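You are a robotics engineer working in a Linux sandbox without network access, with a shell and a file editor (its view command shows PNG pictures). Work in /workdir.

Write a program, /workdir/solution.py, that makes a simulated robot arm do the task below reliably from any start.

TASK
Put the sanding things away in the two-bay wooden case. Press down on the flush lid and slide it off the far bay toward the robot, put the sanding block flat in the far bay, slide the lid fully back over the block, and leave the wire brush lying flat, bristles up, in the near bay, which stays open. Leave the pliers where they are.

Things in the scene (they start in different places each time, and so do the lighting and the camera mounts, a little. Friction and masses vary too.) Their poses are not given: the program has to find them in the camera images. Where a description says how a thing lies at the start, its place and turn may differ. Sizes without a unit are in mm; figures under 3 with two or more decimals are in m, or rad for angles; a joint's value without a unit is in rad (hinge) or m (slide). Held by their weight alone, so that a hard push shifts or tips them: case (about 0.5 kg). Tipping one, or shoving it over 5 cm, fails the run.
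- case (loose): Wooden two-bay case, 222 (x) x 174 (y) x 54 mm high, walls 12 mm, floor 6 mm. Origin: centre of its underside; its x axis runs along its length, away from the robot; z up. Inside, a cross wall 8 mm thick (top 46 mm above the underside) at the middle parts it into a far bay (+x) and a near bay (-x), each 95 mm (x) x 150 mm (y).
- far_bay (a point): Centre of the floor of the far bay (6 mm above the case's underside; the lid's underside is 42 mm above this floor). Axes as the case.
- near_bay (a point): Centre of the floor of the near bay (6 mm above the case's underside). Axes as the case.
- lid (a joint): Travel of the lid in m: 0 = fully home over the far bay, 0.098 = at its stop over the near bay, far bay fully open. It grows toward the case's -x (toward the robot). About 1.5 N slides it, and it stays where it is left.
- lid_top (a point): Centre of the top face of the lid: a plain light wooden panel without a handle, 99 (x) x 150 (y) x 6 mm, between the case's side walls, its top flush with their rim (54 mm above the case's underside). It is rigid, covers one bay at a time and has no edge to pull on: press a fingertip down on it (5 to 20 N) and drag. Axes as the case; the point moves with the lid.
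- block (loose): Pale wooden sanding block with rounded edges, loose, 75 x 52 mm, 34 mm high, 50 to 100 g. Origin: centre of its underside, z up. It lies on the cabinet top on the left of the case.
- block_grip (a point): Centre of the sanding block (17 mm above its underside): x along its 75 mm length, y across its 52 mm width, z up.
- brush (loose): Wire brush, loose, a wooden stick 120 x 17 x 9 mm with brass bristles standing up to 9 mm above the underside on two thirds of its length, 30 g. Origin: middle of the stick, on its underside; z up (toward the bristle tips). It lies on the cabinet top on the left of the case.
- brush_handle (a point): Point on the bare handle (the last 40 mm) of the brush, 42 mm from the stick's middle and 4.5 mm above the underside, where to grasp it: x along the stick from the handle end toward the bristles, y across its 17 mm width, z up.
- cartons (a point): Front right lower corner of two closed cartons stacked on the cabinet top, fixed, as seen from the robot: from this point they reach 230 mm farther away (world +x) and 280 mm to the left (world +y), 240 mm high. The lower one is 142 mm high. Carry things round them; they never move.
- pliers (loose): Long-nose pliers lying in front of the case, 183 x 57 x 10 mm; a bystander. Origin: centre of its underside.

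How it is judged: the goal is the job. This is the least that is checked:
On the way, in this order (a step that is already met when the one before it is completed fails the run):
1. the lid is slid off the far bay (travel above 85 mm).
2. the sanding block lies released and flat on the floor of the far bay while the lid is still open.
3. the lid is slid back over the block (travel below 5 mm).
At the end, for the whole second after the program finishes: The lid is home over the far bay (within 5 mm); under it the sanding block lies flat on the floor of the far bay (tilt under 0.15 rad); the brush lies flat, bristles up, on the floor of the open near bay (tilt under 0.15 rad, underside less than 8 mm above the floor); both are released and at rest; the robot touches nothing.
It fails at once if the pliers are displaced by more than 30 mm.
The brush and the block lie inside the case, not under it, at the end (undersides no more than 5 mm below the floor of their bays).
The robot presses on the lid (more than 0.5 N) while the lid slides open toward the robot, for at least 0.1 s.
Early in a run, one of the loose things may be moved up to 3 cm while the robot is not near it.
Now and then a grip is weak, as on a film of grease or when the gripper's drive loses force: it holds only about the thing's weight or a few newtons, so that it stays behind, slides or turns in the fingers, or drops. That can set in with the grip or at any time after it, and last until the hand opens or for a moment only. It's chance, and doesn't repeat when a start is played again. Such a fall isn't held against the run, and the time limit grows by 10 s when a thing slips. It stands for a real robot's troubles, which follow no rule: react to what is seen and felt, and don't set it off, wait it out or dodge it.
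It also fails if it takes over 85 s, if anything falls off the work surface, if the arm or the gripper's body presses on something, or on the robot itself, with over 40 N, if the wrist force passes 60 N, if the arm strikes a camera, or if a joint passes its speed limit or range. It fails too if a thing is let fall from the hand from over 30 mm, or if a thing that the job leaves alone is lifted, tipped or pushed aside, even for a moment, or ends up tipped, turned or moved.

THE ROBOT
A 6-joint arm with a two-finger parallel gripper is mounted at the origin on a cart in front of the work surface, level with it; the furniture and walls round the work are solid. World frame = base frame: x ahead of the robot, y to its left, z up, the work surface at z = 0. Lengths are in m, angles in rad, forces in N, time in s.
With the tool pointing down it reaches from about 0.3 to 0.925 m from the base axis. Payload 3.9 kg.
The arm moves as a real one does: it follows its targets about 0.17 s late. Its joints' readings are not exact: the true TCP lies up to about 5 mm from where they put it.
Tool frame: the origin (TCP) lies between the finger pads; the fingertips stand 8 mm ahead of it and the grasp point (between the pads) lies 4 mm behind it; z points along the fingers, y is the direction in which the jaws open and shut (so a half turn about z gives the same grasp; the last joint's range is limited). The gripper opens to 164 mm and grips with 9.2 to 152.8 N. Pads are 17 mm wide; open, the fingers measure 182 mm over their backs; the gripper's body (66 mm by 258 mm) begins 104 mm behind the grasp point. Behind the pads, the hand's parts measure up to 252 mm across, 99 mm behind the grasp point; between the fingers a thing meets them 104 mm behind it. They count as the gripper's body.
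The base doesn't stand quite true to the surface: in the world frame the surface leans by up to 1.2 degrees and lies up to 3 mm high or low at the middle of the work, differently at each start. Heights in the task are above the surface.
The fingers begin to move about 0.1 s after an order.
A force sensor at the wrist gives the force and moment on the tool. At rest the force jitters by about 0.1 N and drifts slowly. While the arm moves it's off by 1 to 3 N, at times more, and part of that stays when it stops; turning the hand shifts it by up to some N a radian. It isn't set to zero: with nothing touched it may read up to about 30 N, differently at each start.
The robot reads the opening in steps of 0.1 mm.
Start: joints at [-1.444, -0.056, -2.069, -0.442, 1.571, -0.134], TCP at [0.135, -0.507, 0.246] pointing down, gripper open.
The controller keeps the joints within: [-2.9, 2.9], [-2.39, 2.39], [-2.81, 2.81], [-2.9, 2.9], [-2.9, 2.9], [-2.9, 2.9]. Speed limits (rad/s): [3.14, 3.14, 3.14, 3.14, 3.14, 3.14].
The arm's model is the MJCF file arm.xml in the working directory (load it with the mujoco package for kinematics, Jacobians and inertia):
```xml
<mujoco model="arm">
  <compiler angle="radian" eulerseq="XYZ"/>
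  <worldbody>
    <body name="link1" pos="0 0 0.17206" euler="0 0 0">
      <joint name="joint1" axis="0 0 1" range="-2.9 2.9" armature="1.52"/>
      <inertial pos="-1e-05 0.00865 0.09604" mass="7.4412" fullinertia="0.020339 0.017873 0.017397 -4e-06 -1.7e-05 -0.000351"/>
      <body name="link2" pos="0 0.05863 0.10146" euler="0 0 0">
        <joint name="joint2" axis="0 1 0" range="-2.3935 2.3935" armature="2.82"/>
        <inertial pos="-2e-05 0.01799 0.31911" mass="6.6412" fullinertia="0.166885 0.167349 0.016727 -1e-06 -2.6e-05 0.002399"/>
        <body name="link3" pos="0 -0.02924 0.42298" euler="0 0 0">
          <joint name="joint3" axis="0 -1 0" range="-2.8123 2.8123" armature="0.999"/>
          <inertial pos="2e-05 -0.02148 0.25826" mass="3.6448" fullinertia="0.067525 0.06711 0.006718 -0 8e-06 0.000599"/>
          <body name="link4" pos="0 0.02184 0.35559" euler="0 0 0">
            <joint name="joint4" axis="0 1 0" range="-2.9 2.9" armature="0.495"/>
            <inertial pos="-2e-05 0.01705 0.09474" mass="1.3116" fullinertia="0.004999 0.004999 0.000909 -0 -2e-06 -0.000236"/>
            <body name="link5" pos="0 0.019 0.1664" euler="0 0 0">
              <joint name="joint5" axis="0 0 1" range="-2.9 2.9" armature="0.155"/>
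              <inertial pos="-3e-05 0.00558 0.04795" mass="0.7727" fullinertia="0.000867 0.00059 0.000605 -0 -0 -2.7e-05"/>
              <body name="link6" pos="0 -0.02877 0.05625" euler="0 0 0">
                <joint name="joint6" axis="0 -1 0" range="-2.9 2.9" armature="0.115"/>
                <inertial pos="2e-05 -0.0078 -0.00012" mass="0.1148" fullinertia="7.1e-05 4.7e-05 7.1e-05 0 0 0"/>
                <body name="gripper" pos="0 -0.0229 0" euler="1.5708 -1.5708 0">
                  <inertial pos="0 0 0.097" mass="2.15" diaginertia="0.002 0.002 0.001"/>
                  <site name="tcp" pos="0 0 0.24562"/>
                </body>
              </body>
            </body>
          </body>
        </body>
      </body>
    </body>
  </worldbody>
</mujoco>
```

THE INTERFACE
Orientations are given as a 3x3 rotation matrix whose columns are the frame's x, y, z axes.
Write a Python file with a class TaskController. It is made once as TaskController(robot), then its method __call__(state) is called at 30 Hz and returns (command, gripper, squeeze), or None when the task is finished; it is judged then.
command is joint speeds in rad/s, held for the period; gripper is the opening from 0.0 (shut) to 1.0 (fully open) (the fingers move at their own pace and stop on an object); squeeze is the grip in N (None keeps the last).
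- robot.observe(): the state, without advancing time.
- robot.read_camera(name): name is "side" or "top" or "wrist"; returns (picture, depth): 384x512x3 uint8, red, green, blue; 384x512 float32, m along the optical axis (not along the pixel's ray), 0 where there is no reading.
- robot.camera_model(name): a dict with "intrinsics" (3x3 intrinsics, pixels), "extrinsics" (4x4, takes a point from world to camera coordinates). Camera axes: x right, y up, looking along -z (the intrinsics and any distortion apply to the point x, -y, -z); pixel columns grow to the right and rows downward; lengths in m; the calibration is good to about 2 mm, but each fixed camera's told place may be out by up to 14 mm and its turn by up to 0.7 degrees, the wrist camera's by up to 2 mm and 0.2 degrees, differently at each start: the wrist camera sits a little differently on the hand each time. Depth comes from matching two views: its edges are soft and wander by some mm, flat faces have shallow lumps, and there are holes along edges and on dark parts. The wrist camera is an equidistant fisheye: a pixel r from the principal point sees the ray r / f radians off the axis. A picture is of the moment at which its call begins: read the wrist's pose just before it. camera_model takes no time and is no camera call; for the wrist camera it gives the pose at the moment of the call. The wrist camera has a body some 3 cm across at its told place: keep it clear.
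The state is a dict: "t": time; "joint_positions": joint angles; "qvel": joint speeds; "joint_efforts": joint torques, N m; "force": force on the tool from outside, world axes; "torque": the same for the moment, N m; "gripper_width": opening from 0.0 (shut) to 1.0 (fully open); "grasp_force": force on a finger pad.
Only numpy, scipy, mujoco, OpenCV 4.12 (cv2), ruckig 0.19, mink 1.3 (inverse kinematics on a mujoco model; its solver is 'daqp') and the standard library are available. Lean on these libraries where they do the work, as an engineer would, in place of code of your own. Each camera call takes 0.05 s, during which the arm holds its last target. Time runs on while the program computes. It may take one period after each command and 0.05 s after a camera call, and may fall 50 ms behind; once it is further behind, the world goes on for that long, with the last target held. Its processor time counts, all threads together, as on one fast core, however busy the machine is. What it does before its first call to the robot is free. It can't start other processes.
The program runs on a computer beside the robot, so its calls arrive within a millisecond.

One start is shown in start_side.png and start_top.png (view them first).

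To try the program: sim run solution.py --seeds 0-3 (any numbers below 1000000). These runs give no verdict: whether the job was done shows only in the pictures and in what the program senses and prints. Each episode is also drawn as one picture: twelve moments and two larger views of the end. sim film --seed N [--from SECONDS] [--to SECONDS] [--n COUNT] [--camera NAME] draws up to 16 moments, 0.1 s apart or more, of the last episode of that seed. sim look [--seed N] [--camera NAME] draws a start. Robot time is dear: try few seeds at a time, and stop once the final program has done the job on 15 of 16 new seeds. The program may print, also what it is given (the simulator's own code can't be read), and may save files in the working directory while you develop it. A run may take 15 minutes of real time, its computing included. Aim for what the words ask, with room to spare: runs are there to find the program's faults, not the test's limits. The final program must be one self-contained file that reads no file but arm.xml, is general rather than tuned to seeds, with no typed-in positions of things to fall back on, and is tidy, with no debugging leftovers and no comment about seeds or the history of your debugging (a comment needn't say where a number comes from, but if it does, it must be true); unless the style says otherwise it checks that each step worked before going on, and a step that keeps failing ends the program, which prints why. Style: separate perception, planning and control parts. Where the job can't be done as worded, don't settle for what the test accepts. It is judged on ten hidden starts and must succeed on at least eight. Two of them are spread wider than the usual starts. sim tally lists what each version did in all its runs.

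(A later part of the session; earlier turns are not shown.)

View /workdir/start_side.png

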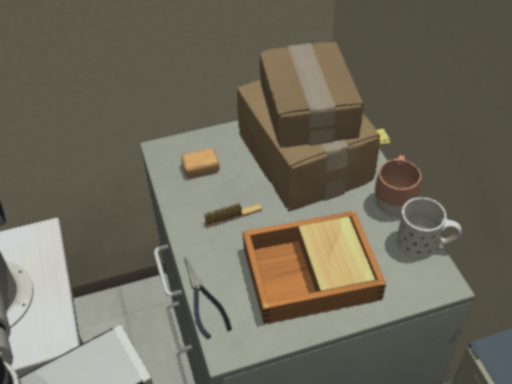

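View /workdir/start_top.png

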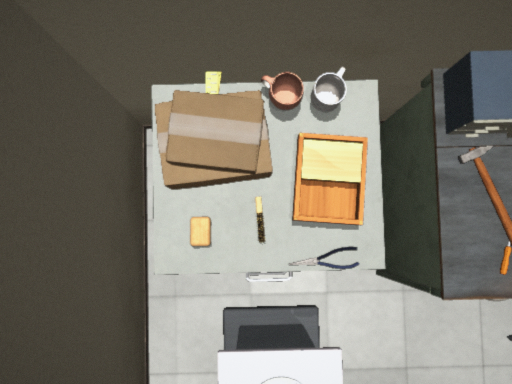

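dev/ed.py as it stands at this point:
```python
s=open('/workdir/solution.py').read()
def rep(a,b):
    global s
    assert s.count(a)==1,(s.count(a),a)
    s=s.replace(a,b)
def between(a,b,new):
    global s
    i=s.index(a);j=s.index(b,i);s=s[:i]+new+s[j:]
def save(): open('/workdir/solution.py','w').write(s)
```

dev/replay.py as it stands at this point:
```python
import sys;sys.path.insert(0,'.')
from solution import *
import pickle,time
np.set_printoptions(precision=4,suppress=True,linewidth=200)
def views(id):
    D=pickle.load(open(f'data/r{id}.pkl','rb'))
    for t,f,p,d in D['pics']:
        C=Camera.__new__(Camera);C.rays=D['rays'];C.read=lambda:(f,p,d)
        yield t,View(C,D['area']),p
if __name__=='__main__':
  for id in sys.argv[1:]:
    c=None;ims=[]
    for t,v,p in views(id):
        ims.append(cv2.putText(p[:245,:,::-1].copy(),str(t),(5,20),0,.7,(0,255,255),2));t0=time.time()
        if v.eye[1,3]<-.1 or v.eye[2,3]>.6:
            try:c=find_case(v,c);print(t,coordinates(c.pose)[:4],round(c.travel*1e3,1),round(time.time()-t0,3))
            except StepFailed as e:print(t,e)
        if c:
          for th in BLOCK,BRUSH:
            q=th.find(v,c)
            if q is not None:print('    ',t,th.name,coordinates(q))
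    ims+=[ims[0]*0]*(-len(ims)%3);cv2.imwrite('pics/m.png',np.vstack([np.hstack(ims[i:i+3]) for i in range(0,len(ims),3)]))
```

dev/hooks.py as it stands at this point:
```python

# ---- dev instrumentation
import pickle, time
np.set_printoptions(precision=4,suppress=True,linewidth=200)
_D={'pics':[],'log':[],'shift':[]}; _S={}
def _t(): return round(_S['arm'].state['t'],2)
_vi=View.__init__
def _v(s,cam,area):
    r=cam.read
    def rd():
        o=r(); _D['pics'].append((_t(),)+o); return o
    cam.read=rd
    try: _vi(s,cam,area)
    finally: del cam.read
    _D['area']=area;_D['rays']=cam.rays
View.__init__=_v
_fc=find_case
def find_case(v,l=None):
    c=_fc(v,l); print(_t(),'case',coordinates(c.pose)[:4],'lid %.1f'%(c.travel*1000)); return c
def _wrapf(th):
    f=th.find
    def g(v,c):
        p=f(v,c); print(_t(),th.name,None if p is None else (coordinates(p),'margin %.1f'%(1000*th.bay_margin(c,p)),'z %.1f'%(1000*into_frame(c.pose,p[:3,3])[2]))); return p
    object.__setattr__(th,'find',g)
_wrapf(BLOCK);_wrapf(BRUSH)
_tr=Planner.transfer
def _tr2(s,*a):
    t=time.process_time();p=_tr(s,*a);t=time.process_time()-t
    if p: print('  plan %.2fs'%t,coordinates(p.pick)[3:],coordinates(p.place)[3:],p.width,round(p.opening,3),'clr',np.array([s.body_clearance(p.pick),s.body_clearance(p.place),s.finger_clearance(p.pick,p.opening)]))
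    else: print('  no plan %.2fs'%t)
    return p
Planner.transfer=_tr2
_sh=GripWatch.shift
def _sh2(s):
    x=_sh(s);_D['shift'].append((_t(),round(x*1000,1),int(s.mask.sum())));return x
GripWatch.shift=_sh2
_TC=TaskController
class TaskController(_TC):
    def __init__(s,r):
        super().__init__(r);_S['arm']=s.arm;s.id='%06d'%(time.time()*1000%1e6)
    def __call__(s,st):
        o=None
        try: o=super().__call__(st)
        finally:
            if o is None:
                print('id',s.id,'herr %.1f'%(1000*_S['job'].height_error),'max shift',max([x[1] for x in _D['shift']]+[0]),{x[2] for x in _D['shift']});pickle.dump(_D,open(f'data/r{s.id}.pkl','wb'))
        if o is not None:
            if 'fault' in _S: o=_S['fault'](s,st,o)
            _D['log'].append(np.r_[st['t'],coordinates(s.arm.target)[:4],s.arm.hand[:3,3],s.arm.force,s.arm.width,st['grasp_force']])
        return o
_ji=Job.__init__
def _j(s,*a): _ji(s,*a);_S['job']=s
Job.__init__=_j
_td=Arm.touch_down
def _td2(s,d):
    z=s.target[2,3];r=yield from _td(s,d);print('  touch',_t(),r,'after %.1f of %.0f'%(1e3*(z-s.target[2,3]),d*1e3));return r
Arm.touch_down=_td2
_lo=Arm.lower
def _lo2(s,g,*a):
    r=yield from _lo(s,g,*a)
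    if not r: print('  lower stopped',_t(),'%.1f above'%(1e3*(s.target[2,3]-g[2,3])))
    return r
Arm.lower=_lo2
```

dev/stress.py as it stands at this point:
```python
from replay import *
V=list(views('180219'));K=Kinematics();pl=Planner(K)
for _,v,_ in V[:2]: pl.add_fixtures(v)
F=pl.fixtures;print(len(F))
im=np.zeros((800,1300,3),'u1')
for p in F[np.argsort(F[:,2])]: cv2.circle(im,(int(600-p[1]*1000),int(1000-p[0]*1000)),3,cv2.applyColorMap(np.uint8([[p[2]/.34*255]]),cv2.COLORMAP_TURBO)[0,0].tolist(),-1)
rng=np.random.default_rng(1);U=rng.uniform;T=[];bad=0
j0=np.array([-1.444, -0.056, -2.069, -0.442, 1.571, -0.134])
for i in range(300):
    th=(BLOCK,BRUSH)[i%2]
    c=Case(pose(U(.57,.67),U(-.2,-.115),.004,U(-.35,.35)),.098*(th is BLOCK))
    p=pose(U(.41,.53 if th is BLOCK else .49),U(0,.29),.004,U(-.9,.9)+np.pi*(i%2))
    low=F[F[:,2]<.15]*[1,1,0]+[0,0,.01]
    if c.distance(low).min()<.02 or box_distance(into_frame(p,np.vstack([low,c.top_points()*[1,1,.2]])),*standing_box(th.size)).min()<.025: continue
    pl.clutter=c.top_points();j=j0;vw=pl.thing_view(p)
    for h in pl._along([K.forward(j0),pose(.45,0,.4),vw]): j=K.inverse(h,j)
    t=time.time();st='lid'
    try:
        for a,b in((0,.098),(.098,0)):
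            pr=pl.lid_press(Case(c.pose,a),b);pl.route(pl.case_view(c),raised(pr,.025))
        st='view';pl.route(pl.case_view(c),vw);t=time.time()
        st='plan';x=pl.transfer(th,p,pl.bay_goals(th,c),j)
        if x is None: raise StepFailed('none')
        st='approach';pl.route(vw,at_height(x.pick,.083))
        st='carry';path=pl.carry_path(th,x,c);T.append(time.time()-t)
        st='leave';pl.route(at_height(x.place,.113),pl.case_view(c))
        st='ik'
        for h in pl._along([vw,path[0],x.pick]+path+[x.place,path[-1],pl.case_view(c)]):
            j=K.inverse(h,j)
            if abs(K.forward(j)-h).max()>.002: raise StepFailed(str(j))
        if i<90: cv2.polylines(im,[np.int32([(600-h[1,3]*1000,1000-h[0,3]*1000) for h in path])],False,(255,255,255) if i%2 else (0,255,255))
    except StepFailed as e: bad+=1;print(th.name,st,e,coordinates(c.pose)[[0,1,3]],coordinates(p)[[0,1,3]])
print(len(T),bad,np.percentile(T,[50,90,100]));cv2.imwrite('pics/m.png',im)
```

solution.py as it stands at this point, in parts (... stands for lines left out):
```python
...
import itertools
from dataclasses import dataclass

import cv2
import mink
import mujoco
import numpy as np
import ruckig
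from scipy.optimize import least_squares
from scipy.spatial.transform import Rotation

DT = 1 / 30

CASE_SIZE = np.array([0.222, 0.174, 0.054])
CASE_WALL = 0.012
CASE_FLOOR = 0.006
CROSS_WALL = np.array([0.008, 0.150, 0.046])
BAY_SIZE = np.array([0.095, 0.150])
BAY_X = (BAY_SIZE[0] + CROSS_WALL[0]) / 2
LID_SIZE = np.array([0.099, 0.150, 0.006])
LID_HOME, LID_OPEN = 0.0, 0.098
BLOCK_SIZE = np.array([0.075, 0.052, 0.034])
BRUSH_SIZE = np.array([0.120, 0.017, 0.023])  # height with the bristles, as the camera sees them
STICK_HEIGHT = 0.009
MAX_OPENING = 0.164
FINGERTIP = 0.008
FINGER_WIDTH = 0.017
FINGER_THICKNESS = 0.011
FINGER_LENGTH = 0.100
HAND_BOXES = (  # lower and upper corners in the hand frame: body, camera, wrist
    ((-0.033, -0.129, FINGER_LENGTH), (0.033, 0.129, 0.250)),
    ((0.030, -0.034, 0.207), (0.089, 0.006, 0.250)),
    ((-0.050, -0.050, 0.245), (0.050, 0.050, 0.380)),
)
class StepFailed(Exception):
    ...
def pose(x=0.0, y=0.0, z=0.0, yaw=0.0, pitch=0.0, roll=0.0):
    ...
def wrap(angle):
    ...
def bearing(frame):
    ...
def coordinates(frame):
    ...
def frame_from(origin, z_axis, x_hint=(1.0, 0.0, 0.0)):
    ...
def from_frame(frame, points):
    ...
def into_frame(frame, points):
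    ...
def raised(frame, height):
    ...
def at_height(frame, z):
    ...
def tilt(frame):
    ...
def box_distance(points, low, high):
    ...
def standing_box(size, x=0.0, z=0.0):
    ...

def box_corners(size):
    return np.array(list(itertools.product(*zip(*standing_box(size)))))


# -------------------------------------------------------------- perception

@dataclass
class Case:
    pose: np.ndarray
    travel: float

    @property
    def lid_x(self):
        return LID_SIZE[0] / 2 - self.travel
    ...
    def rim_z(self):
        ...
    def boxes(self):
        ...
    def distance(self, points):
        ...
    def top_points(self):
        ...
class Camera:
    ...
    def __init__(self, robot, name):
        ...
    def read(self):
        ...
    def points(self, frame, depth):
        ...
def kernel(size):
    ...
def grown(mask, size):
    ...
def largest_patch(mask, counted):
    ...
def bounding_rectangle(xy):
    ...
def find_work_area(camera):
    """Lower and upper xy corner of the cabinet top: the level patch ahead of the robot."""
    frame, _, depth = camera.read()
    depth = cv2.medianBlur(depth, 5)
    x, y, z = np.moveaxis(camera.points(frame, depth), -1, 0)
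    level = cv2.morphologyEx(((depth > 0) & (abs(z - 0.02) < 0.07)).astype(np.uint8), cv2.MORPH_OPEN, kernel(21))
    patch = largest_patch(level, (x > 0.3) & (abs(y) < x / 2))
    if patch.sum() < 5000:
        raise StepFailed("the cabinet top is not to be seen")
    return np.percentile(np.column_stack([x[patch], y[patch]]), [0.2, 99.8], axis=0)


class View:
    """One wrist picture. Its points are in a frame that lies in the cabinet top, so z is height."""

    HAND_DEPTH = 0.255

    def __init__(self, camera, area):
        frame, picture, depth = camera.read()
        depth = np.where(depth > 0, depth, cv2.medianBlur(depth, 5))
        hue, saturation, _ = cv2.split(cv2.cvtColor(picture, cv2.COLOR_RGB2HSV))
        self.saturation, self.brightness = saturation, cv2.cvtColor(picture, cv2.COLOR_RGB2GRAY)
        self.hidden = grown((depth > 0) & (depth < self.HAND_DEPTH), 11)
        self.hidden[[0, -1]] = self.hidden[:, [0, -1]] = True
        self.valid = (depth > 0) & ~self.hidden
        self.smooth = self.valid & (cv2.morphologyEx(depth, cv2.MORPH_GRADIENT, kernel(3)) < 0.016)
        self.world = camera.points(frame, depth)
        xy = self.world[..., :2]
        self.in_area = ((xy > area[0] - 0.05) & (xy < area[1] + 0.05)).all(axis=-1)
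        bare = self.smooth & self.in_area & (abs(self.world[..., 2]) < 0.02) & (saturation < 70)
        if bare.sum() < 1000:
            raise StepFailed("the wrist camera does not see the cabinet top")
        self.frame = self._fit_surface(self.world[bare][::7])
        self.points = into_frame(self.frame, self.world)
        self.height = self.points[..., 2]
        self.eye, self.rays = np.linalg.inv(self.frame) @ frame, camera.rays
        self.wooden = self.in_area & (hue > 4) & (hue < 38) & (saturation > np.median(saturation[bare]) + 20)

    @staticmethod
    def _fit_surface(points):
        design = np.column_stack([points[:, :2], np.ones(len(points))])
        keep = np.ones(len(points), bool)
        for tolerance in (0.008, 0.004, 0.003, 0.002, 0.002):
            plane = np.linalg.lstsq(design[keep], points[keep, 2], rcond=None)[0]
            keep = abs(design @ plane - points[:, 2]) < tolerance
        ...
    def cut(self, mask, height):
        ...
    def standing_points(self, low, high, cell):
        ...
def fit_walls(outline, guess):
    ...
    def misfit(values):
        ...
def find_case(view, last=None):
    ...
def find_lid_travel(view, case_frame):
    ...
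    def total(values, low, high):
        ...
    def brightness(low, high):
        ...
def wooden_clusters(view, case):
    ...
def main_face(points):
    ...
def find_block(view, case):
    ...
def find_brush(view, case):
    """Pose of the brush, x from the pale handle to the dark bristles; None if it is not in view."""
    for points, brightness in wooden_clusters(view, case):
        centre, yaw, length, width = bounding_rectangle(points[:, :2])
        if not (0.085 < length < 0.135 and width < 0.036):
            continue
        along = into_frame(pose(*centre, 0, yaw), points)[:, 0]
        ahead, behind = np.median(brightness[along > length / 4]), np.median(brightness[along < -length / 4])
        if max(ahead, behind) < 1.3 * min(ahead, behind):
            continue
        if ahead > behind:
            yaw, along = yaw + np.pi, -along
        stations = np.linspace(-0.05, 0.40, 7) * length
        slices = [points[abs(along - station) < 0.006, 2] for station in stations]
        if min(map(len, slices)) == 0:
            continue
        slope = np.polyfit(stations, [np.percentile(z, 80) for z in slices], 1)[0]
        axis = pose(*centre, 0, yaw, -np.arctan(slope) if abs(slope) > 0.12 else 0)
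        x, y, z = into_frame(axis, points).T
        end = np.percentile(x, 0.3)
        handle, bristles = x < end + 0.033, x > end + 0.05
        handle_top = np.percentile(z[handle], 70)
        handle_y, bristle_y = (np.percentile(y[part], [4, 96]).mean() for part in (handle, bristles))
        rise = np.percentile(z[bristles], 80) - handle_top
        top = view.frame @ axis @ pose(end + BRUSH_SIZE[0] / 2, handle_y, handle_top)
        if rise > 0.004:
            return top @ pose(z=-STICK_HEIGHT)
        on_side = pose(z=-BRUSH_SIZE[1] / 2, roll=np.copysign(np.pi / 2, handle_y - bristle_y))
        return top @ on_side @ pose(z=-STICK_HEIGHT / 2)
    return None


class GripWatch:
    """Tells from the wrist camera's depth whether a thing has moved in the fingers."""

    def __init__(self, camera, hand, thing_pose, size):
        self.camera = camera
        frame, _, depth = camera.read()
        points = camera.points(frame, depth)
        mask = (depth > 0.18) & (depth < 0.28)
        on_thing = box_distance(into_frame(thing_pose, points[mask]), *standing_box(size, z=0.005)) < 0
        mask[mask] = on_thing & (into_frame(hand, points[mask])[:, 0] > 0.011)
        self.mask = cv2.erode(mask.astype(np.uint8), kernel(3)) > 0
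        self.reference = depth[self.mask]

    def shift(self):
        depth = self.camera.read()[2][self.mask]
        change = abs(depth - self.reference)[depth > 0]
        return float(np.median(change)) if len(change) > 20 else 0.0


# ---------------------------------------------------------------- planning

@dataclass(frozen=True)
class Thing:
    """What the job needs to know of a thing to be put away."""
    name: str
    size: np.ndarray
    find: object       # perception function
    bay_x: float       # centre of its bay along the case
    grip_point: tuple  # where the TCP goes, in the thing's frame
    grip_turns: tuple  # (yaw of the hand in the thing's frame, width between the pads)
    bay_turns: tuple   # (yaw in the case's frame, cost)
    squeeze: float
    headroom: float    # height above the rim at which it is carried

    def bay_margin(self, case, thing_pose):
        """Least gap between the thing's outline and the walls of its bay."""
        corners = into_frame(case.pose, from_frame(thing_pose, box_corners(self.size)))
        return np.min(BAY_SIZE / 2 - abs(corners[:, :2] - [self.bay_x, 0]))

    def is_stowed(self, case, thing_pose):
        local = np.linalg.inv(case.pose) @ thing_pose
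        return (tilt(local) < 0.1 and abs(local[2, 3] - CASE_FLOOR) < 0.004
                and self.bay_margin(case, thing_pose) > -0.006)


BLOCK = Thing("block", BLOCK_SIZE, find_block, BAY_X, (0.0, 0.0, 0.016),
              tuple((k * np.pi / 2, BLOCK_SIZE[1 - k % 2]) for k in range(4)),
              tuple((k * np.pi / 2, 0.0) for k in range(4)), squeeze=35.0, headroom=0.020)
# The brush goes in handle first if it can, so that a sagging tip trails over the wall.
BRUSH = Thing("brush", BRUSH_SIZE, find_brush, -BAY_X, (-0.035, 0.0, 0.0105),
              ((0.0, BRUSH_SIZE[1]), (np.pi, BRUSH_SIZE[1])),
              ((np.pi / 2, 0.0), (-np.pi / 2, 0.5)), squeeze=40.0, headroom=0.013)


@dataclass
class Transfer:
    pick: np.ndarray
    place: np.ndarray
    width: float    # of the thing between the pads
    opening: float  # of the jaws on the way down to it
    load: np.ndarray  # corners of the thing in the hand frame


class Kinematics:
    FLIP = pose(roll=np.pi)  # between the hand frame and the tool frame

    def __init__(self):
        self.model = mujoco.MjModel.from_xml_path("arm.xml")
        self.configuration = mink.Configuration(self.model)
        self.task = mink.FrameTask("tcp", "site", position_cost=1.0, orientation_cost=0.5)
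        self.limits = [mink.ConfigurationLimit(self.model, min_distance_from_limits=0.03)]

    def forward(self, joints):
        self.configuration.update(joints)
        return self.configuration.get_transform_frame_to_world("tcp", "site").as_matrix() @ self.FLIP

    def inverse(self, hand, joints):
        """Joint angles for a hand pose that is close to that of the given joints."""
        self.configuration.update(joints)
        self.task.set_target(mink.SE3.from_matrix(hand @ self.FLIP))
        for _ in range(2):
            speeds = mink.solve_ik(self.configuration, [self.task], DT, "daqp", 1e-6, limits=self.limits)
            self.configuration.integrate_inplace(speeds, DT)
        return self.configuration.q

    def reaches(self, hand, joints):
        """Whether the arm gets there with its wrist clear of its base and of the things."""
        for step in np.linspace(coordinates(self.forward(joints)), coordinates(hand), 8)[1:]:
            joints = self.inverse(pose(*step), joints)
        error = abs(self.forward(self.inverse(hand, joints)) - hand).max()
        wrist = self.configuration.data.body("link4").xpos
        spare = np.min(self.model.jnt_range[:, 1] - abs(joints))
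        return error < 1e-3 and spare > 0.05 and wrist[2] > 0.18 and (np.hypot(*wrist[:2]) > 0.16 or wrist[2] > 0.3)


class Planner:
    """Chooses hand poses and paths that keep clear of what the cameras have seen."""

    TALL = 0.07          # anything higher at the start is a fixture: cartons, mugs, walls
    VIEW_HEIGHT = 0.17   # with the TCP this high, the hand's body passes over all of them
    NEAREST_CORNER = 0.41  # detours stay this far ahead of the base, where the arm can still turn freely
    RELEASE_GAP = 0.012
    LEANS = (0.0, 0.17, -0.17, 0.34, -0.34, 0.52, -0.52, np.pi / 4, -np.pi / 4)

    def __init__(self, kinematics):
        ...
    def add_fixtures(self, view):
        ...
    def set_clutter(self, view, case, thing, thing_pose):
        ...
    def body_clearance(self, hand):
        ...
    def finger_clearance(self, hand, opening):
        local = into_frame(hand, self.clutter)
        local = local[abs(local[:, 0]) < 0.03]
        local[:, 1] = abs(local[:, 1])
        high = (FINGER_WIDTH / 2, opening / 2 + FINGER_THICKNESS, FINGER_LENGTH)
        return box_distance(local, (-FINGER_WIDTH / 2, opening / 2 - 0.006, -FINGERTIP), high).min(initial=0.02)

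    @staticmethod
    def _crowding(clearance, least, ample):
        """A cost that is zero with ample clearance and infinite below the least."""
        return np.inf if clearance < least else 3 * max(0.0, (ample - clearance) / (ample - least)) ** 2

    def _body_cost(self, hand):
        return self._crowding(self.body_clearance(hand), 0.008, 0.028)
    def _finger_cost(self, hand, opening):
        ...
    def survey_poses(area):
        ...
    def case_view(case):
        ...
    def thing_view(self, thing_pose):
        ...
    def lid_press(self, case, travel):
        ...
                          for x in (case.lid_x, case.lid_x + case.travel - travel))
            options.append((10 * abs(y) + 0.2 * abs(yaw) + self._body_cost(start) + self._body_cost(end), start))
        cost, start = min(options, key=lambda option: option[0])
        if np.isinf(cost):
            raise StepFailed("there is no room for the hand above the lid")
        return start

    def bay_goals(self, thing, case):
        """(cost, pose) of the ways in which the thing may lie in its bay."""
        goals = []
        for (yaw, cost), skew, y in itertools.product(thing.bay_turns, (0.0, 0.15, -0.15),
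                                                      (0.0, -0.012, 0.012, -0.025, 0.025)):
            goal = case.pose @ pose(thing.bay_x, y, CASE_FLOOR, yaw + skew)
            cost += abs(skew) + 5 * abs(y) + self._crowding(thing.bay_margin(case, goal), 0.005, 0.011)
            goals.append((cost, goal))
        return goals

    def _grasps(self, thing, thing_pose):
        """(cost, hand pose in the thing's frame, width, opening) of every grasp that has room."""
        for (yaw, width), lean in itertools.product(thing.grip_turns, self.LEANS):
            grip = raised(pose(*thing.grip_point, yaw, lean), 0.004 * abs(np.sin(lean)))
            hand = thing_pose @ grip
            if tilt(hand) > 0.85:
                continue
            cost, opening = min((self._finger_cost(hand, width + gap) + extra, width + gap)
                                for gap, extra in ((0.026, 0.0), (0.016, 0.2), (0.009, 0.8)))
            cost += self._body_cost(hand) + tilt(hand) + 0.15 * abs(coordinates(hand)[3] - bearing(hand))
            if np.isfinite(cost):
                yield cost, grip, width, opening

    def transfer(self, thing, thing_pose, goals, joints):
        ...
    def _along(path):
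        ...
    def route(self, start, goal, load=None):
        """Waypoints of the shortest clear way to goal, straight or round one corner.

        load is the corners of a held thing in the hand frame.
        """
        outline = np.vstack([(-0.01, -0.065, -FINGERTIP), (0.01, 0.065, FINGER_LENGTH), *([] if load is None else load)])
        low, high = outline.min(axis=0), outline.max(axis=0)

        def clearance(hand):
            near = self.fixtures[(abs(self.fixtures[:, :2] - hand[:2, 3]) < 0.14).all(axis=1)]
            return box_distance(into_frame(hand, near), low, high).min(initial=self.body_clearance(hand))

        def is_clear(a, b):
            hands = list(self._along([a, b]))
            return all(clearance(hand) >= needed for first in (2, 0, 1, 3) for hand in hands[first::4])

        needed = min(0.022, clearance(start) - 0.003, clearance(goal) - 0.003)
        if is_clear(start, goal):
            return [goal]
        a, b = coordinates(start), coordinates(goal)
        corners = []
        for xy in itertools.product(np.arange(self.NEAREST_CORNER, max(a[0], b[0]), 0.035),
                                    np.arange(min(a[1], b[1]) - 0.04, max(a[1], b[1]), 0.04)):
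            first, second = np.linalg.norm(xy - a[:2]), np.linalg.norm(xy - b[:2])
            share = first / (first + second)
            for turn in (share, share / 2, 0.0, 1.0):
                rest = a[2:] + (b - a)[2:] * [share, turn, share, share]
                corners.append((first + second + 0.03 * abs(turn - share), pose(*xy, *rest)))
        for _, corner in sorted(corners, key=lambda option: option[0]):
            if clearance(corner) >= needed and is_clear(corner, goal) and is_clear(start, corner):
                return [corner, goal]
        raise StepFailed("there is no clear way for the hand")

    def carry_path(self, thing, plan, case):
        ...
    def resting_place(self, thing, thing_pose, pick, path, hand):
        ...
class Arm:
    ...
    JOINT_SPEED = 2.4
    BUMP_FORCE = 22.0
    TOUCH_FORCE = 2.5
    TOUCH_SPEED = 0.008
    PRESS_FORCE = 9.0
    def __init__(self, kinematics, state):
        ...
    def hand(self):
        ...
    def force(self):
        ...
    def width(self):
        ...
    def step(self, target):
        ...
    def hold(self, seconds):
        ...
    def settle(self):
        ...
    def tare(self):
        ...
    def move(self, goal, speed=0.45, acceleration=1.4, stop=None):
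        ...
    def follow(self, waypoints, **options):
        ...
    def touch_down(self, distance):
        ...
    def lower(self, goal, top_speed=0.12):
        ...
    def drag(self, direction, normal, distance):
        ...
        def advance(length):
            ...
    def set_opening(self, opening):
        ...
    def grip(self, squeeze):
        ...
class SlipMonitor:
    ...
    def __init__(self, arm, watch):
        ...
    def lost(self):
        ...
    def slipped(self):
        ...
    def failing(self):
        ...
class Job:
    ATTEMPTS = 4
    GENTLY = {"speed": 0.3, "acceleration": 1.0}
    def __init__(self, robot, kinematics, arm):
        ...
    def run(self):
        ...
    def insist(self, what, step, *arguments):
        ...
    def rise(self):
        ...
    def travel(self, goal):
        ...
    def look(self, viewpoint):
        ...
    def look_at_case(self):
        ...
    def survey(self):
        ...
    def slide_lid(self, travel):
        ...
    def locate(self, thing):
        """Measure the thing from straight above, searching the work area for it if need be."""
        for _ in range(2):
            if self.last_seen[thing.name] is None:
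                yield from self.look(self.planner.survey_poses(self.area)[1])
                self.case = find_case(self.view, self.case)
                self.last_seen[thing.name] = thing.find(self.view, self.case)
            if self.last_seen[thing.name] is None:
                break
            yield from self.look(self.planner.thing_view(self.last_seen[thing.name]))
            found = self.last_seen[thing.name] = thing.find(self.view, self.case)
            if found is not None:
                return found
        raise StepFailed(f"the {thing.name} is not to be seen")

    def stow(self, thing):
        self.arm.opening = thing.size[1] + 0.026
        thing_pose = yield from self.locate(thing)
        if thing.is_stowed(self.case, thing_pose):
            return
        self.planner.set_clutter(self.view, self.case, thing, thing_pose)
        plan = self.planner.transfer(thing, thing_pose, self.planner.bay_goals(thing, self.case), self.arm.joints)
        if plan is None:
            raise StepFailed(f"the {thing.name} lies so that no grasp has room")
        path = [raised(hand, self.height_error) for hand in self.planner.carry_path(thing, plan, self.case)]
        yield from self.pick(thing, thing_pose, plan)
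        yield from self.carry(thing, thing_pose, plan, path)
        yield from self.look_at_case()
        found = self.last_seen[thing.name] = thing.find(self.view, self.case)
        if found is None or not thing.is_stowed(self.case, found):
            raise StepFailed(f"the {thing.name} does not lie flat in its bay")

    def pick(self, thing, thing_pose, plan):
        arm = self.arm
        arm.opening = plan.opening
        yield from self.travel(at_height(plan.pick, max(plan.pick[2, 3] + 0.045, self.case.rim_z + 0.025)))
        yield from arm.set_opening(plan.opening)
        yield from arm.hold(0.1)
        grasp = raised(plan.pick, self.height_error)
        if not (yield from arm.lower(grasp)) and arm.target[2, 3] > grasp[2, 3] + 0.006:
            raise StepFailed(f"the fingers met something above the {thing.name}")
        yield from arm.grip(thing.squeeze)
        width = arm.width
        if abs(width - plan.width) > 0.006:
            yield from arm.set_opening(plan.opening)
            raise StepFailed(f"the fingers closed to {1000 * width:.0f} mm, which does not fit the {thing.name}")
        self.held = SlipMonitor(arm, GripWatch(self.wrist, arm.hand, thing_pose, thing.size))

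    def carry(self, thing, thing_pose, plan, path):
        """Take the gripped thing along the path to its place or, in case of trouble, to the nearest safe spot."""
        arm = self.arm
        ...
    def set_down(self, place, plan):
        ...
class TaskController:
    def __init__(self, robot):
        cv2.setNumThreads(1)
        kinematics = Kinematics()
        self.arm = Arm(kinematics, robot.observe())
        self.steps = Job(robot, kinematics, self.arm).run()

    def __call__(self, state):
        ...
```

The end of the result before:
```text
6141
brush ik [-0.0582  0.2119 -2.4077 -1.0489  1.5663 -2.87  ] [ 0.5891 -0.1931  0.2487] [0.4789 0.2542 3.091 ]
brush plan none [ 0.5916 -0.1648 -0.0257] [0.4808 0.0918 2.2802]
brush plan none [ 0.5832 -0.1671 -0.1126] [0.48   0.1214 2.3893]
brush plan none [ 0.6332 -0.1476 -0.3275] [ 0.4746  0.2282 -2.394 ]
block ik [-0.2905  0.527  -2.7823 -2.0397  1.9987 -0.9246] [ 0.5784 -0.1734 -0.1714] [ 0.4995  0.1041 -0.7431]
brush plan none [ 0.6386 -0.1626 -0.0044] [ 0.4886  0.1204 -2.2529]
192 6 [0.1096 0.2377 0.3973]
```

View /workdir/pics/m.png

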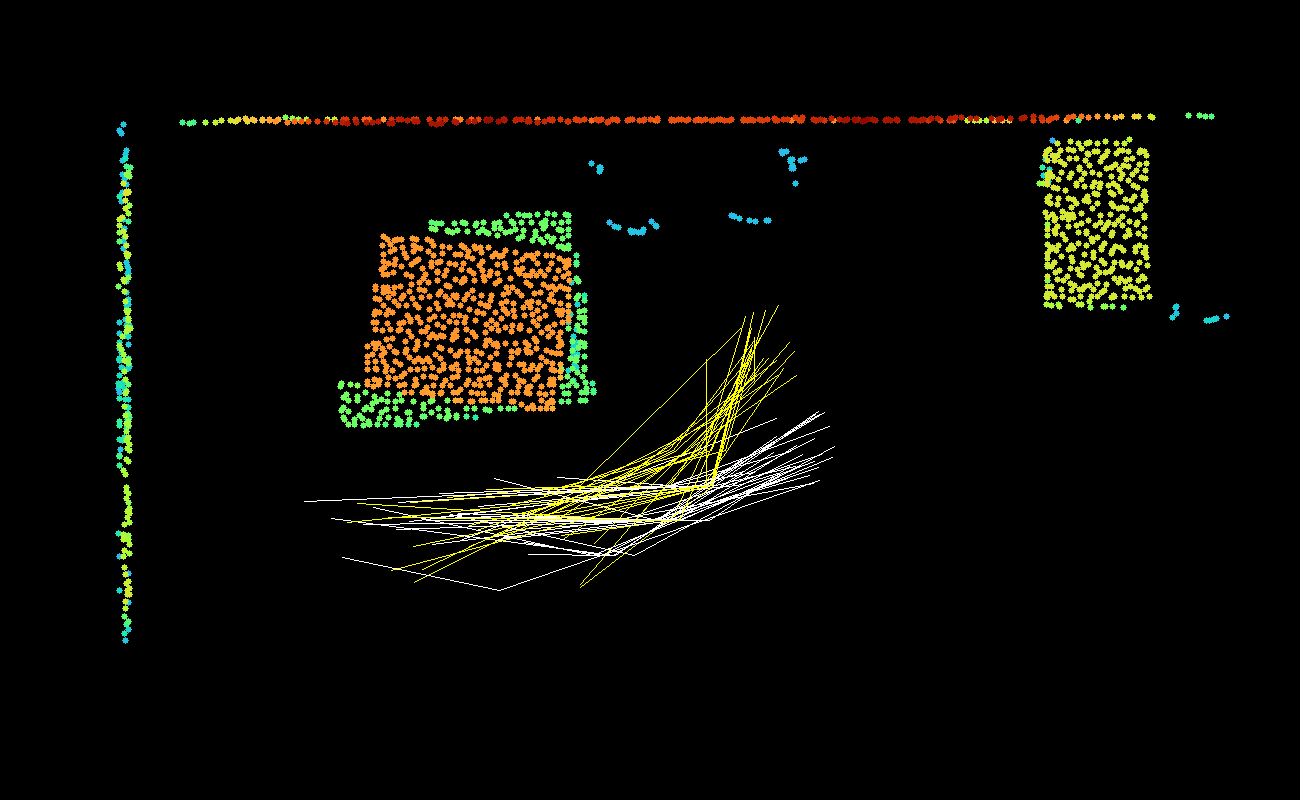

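```bash
cd /workdir/dev; python - <<'E'
from ed import *
between('    bay_x: float ','    squeeze: float','''    bay_x: float       # centre of its bay along the case
    grips: tuple       # (cost, hand pose in the thing's frame, width between the pads)
    bay_turns: tuple   # (yaw in the case's frame, cost)
''')
between('BLOCK = Thing(','@dataclass\nclass Transfer','''def grips(centre, height, width, cost=0.0, yaw=0.0, rolls=(0.0,), leans=(0.0, 0.17, -0.17, 0.34, -0.34, 0.5, -0.5)):
    """Grips about a point of a thing, either way round, with the TCP the given height above it.

    The hand is rolled about the thing's length and leans about the axis of the jaws.
    """
    return tuple((cost, pose(*centre, roll=roll) @ pose(0, 0, height + 0.006 * abs(lean), yaw + turn, lean), width)
                 for roll, turn, lean in itertools.product(rolls, (0.0, np.pi), leans))


# A thing on its side is gripped from that side, or halfway round by its ends to be stood up again.
FROM_THE_SIDE = {"rolls": (np.pi / 2, -np.pi / 2)}
TO_STAND_UP = {"yaw": np.pi / 2, "rolls": (np.pi / 4, -np.pi / 4), "leans": (0.0,)}

BLOCK = Thing(
    "block", BLOCK_SIZE, find_block, BAY_X,
    grips=(grips((0, 0, 0.017), 0.0, BLOCK_SIZE[1])
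           + grips((0, 0, 0.017), 0.0, BLOCK_SIZE[0], yaw=np.pi / 2)
           + grips((0.016, 0, 0.017), 0.0, BLOCK_SIZE[1], cost=1.0)
           + grips((-0.016, 0, 0.017), 0.0, BLOCK_SIZE[1], cost=1.0)
           + grips((0, 0, 0.017), 0.005, BLOCK_SIZE[2], **FROM_THE_SIDE)
           + grips((0, 0, 0.017), 0.0, BLOCK_SIZE[0], **TO_STAND_UP)),
    bay_turns=tuple((k * np.pi / 2, 0.0) for k in range(4)),
    squeeze=35.0, headroom=0.020)

BRUSH = Thing(
    "brush", BRUSH_SIZE, find_brush, -BAY_X,
    grips=(grips((-0.035, 0, 0.0045), 0.006, BRUSH_SIZE[1])
           + grips((0.0, 0, 0.0045), 0.006, BRUSH_SIZE[1], cost=2.0)
           + grips((0.03, 0, 0.0045), 0.006, BRUSH_SIZE[1], cost=3.0)
           + grips((-0.035, 0, 0.0045), 0.004, STICK_HEIGHT, **FROM_THE_SIDE)
           + grips((0.0, 0, 0.0045), 0.008, BRUSH_SIZE[0], **TO_STAND_UP)),
    bay_turns=((np.pi / 2, 0.0), (-np.pi / 2, 0.5)),  # handle first, so that a sagging tip trails over the wall
    squeeze=40.0, headroom=0.013)


''')
rep('''    def __init__(self):
        self.model =''','''    def __init__(self, start_joints):
        self.ready = np.array([0.0, *start_joints[1:5], 0.0])  # the start posture, turned to face the work
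        self.model =''')
rep('''    def reaches(self, hand, joints):
        """Whether the arm gets there with its wrist clear of its base and of the things."""
''','''    def reaches(self, hand):
        """Whether the arm gets there with its wrist clear of its base and of the things."""
        joints = self.ready
''')
rep('coordinates(hand), 8)[1:]','coordinates(hand), 5)[1:]')
rep('spare > 0.05','spare > 0.08')
rep('''        kinematics = Kinematics()
        self.arm = Arm(kinematics, robot.observe())
''','''        state = robot.observe()
        kinematics = Kinematics(state["joint_positions"])
        self.arm = Arm(kinematics, state)
''')
rep('''    LEANS = (0.0, 0.17, -0.17, 0.34, -0.34, 0.52, -0.52, np.pi / 4, -np.pi / 4)
''','''    MAX_TILT = 0.85
''')
between('    def _grasps(','    @staticmethod\n    def _along','''    def _table_goals(self, thing, roll, view):
        """(cost, pose) of the roomiest places on the cabinet top for the thing, rolled about its length."""
        attitude = pose(roll=roll)
        attitude = raised(attitude, -from_frame(attitude, box_corners(thing.size))[:, 2].min())
        low, high = view.area
        spots = np.array(list(itertools.product(np.arange(low[0] + 0.08, high[0] - 0.08, 0.02),
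                                                np.arange(low[1] + 0.08, high[1] - 0.08, 0.04))))
        rooms = KDTree(np.vstack([self.fixtures, self.clutter])[:, :2]).query(spots)[0]
        return [(3 * (rooms.max() - rooms[i]), view.frame @ pose(*spots[i], 0, yaw) @ attitude)
                for i in np.argsort(-rooms)[:4] if rooms[i] > thing.size[0] / 2 + 0.02
                for yaw in np.arange(12) * np.pi / 6]

    def _grasps(self, thing, thing_pose):
        """(cost, hand pose in the thing's frame, width, opening) of every grip that has room."""
        for grip_cost, grip, width in thing.grips:
            hand = thing_pose @ grip
            if tilt(hand) > self.MAX_TILT:
                continue
            cost, opening = min((self._finger_cost(hand, width + gap) + extra, width + gap)
                                for gap, extra in ((0.026, 0.0), (0.016, 0.2), (0.009, 0.8)))
            cost += grip_cost + self._body_cost(hand) + tilt(hand) + 0.15 * abs(coordinates(hand)[3] - bearing(hand))
            if np.isfinite(cost):
                yield cost, grip, width, opening

    def _transfer(self, thing, thing_pose, goals):
        """The cheapest pair of a grasp and a goal that the arm can reach, or None."""
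        options = []
        for grasp_cost, grip, width, opening in self._grasps(thing, thing_pose):
            pick = thing_pose @ grip
            pick_yaw, load = coordinates(pick)[3], into_frame(grip, box_corners(thing.size))
            for goal_cost, goal in goals:
                place = goal @ grip
                if tilt(place) < self.MAX_TILT:
                    cost = grasp_cost + goal_cost + tilt(place) + 0.1 * abs(coordinates(place)[3] - pick_yaw)
                    options.append((cost, Transfer(pick, place, goal, width, opening, load)))
        best_cost, best, reachable = np.inf, None, {}
        for cost, option in sorted(options, key=lambda option: option[0]):
            if cost >= best_cost:
                break
            key = option.pick.tobytes()
            if key not in reachable:
                reachable[key] = self.kinematics.reaches(option.pick)
            if not reachable[key]:
                continue
            cost += self._finger_cost(option.place, option.width + self.RELEASE_GAP)
            if cost < best_cost:
                cost += self._body_cost(option.place)
            if cost < best_cost and self.kinematics.reaches(option.place):
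                best_cost, best = cost, option
        return best

    def into_bay(self, thing, thing_pose, case):
        """The transfer that puts the thing flat in its bay, or None."""
        return self._transfer(thing, thing_pose, self._bay_goals(thing, case)) if tilt(thing_pose) < 1.0 else None

    def onto_table(self, thing, thing_pose, view):
        """The transfer that lays the thing flat in the open, or else to where it can be stood up; or None."""
        plan = self._transfer(thing, thing_pose, self._table_goals(thing, 0.0, view))
        if plan is not None:
            return plan

        def can_stand_up(goal):
            hands = (goal @ grip for _, grip, _ in thing.grips if tilt(grip) < self.MAX_TILT)
            return any(tilt(hand) < self.MAX_TILT and self.body_clearance(hand) > 0.02 and self.kinematics.reaches(hand)
                       for hand in hands)

        goals = self._table_goals(thing, np.copysign(np.pi / 2, thing_pose[2, 1]), view)
        return self._transfer(thing, thing_pose, [goal for goal in goals if can_stand_up(goal[1])])

''')
rep('def bay_goals','def _bay_goals')
between('class Transfer:','class Kinematics','''class Transfer:
    pick: np.ndarray   # hand pose at the grasp
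    place: np.ndarray  # hand pose at the release
    goal: np.ndarray   # pose of the thing at the release
    width: float       # of the thing between the pads
    opening: float     # of the jaws on the way down to it
    load: np.ndarray   # corners of the thing in the hand frame


''')
rep('''and is_clear(corner, goal) and is_clear(start, corner):
                return [corner, goal]''','''and is_clear(corner, goal) and is_clear(start, corner):
                if self.kinematics.reaches(corner):
                    return [corner, goal]''')
rep('from scipy.spatial.transform import Rotation','from scipy.spatial import KDTree')
rep('''        xy = self.world[..., :2]
''','''        self.area, xy = area, self.world[..., :2]
''')
between('    def stow(','    def pick(','''    def stow(self, thing):
        """Put the thing in its bay, by way of the cabinet top if it lies badly."""
        for _ in range(3):
            self.arm.opening = thing.size[1] + 0.026
            thing_pose = yield from self.locate(thing)
            if thing.is_stowed(self.case, thing_pose):
                break
            self.planner.set_clutter(self.view, self.case, thing, thing_pose)
            direct = self.planner.into_bay(thing, thing_pose, self.case)
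            plan = direct or (yield from self.plan_aside(thing, thing_pose))
            path = [raised(hand, self.height_error) for hand in self.planner.carry_path(thing, plan, self.case)]
            yield from self.pick(thing, thing_pose, plan)
            self.last_seen[thing.name] = plan.goal
            yield from self.carry(thing, thing_pose, plan, path)
            if direct:
                break
        yield from self.look_at_case()
        found = self.last_seen[thing.name] = thing.find(self.view, self.case)
        if found is None or not thing.is_stowed(self.case, found):
            raise StepFailed(f"the {thing.name} does not lie flat in its bay")

    def plan_aside(self, thing, thing_pose):
        """Look over the whole cabinet top for a place from which the thing is better to grasp."""
        yield from self.look(self.planner.survey_poses(self.area)[1])
        self.planner.set_clutter(self.view, self.case, thing, thing_pose)
        plan = self.planner.onto_table(thing, thing_pose, self.view)
        if plan is None:
            raise StepFailed(f"the {thing.name} lies so that no grasp has room")
        return plan

''')
rep('''            yield from self.look(self.planner.thing_view(self.last_seen[thing.name]))
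''','''            if self.case.distance(self.last_seen[thing.name][:3, 3]) < 0.03:
                yield from self.look_at_case()  # the thing may have knocked the case or its lid
            yield from self.look(self.planner.thing_view(self.last_seen[thing.name]))
''')
save()
E
cd ..; sed -i 's/Planner.transfer/Planner._transfer/' dev/hooks.py
sed -i 's/K=Kinematics()/K=Kinematics([-1.444, -0.056, -2.069, -0.442, 1.571, -0.134])/; s/pl.transfer(th,p,pl.bay_goals(th,c),j)/pl.into_bay(th,p,c)/' dev/stress.py
cat >> dev/stress.py <<'E'
v=V[1][1];c=find_case(v);pl.clutter=c.top_points()
for th in BLOCK,BRUSH:
  for k in range(8):
    p=pose(U(.42,.48),U(.02,.22),.004+th.size[1]/2,U(-3,3),0,rng.choice([-1,1])*np.pi/2);out=[]
    for n in range(3):
        t=time.time();x=pl.into_bay(th,p,c)
        if x: out.append('bay');break
        x=pl.onto_table(th,p,v)
        if not x: out.append('none');break
        try: pl.carry_path(th,x,c);pl.route(pl.survey_poses(v.area)[1],at_height(x.pick,.085));pl.route(at_height(x.place,.113),pl.thing_view(x.goal))
        except StepFailed as e: out.append(str(e))
        p=x.goal;out.append((round(time.time()-t,2),coordinates(p)[[0,1,3,5]].round(2)))
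    print(th.name,out)
E
OMP_NUM_THREADS=1 python dev/stress.py; python dev/replay.py 180219 >/dev/null; python -c "
import cv2;i=cv2.imread('pics/m.png');cv2.imwrite('pics/m.png',cv2.resize(i[245:490,512+100:1536],None,fx=1.7,fy=1.7))"
```

View /workdir/pics/m.png

```text
6141
brush ik [ 0.0645  0.8516 -2.7823 -2.5602  1.5205  0.0913] [ 0.5718 -0.1915  0.0168] [ 0.4574  0.2418 -2.3232]
196 1 [0.1383 0.2691 0.3845]
block ['none']
block [(0.12, array([ 0.45,  0.09,  0.52, -1.57])), (0.08, array([ 0.45,  0.09, -0.  ,  0.01])), (0.22, array([ 0.45,  0.09, -0.  ,  0.01]))]
block [(0.12, array([ 0.45,  0.09,  0.52, -1.57])), (0.09, array([ 0.45,  0.09, -0.  ,  0.01])), (0.22, array([ 0.45,  0.09, -0.  ,  0.01]))]
block ['none']
block [(0.12, array([ 0.45,  0.09,  3.14, -1.58])), (0.04, array([ 0.45,  0.09, -2.62, -0.  ])), (0.26, array([ 0.45,  0.09, -2.62, -0.  ]))]
block ['none']
block [(0.14, array([ 0.45,  0.09, -0.  ,  1.58])), (0.04, array([0.45, 0.09, 0.52, 0.  ])), (0.24, array([0.45, 0.09, 0.52, 0.  ]))]
block [(0.08, array([ 0.45,  0.09,  3.14, -0.01])), (0.22, array([ 0.45,  0.09,  3.14, -0.01])), (0.23, array([ 0.45,  0.09,  3.14, -0.01]))]
brush [(0.13, array([ 0.45,  0.09,  0.52, -1.57])), (0.08, array([ 0.45,  0.09, -2.62, -0.  ])), 'bay']
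brush [(0.12, array([ 0.45,  0.09,  0.52, -1.57])), (0.08, array([ 0.45,  0.09, -2.62, -0.  ])), 'bay']
brush [(0.18, array([ 0.45,  0.09, -2.62,  1.57])), (0.09, array([0.45, 0.09, 0.52, 0.  ])), 'bay']
brush ['there is no clear way for the hand', (0.16, array([ 0.45,  0.09,  0.52, -1.57])), (0.08, array([ 0.45,  0.09, -2.62, -0.  ])), 'bay']
brush [(0.11, array([ 0.45,  0.09,  0.52, -1.57])), (0.07, array([ 0.45,  0.09, -2.62, -0.  ])), 'bay']
brush [(0.11, array([ 0.45,  0.09, -2.62,  1.57])), (0.08, array([0.45, 0.09, 0.52, 0.  ])), 'bay']
brush [(0.12, array([ 0.45,  0.09,  0.52, -1.57])), (0.08, array([ 0.45,  0.09, -2.62, -0.  ])), 'bay']
brush [(0.11, array([ 0.45,  0.09,  0.52, -1.57])), (0.08, array([ 0.45,  0.09, -2.62, -0.  ])), 'bay']
```

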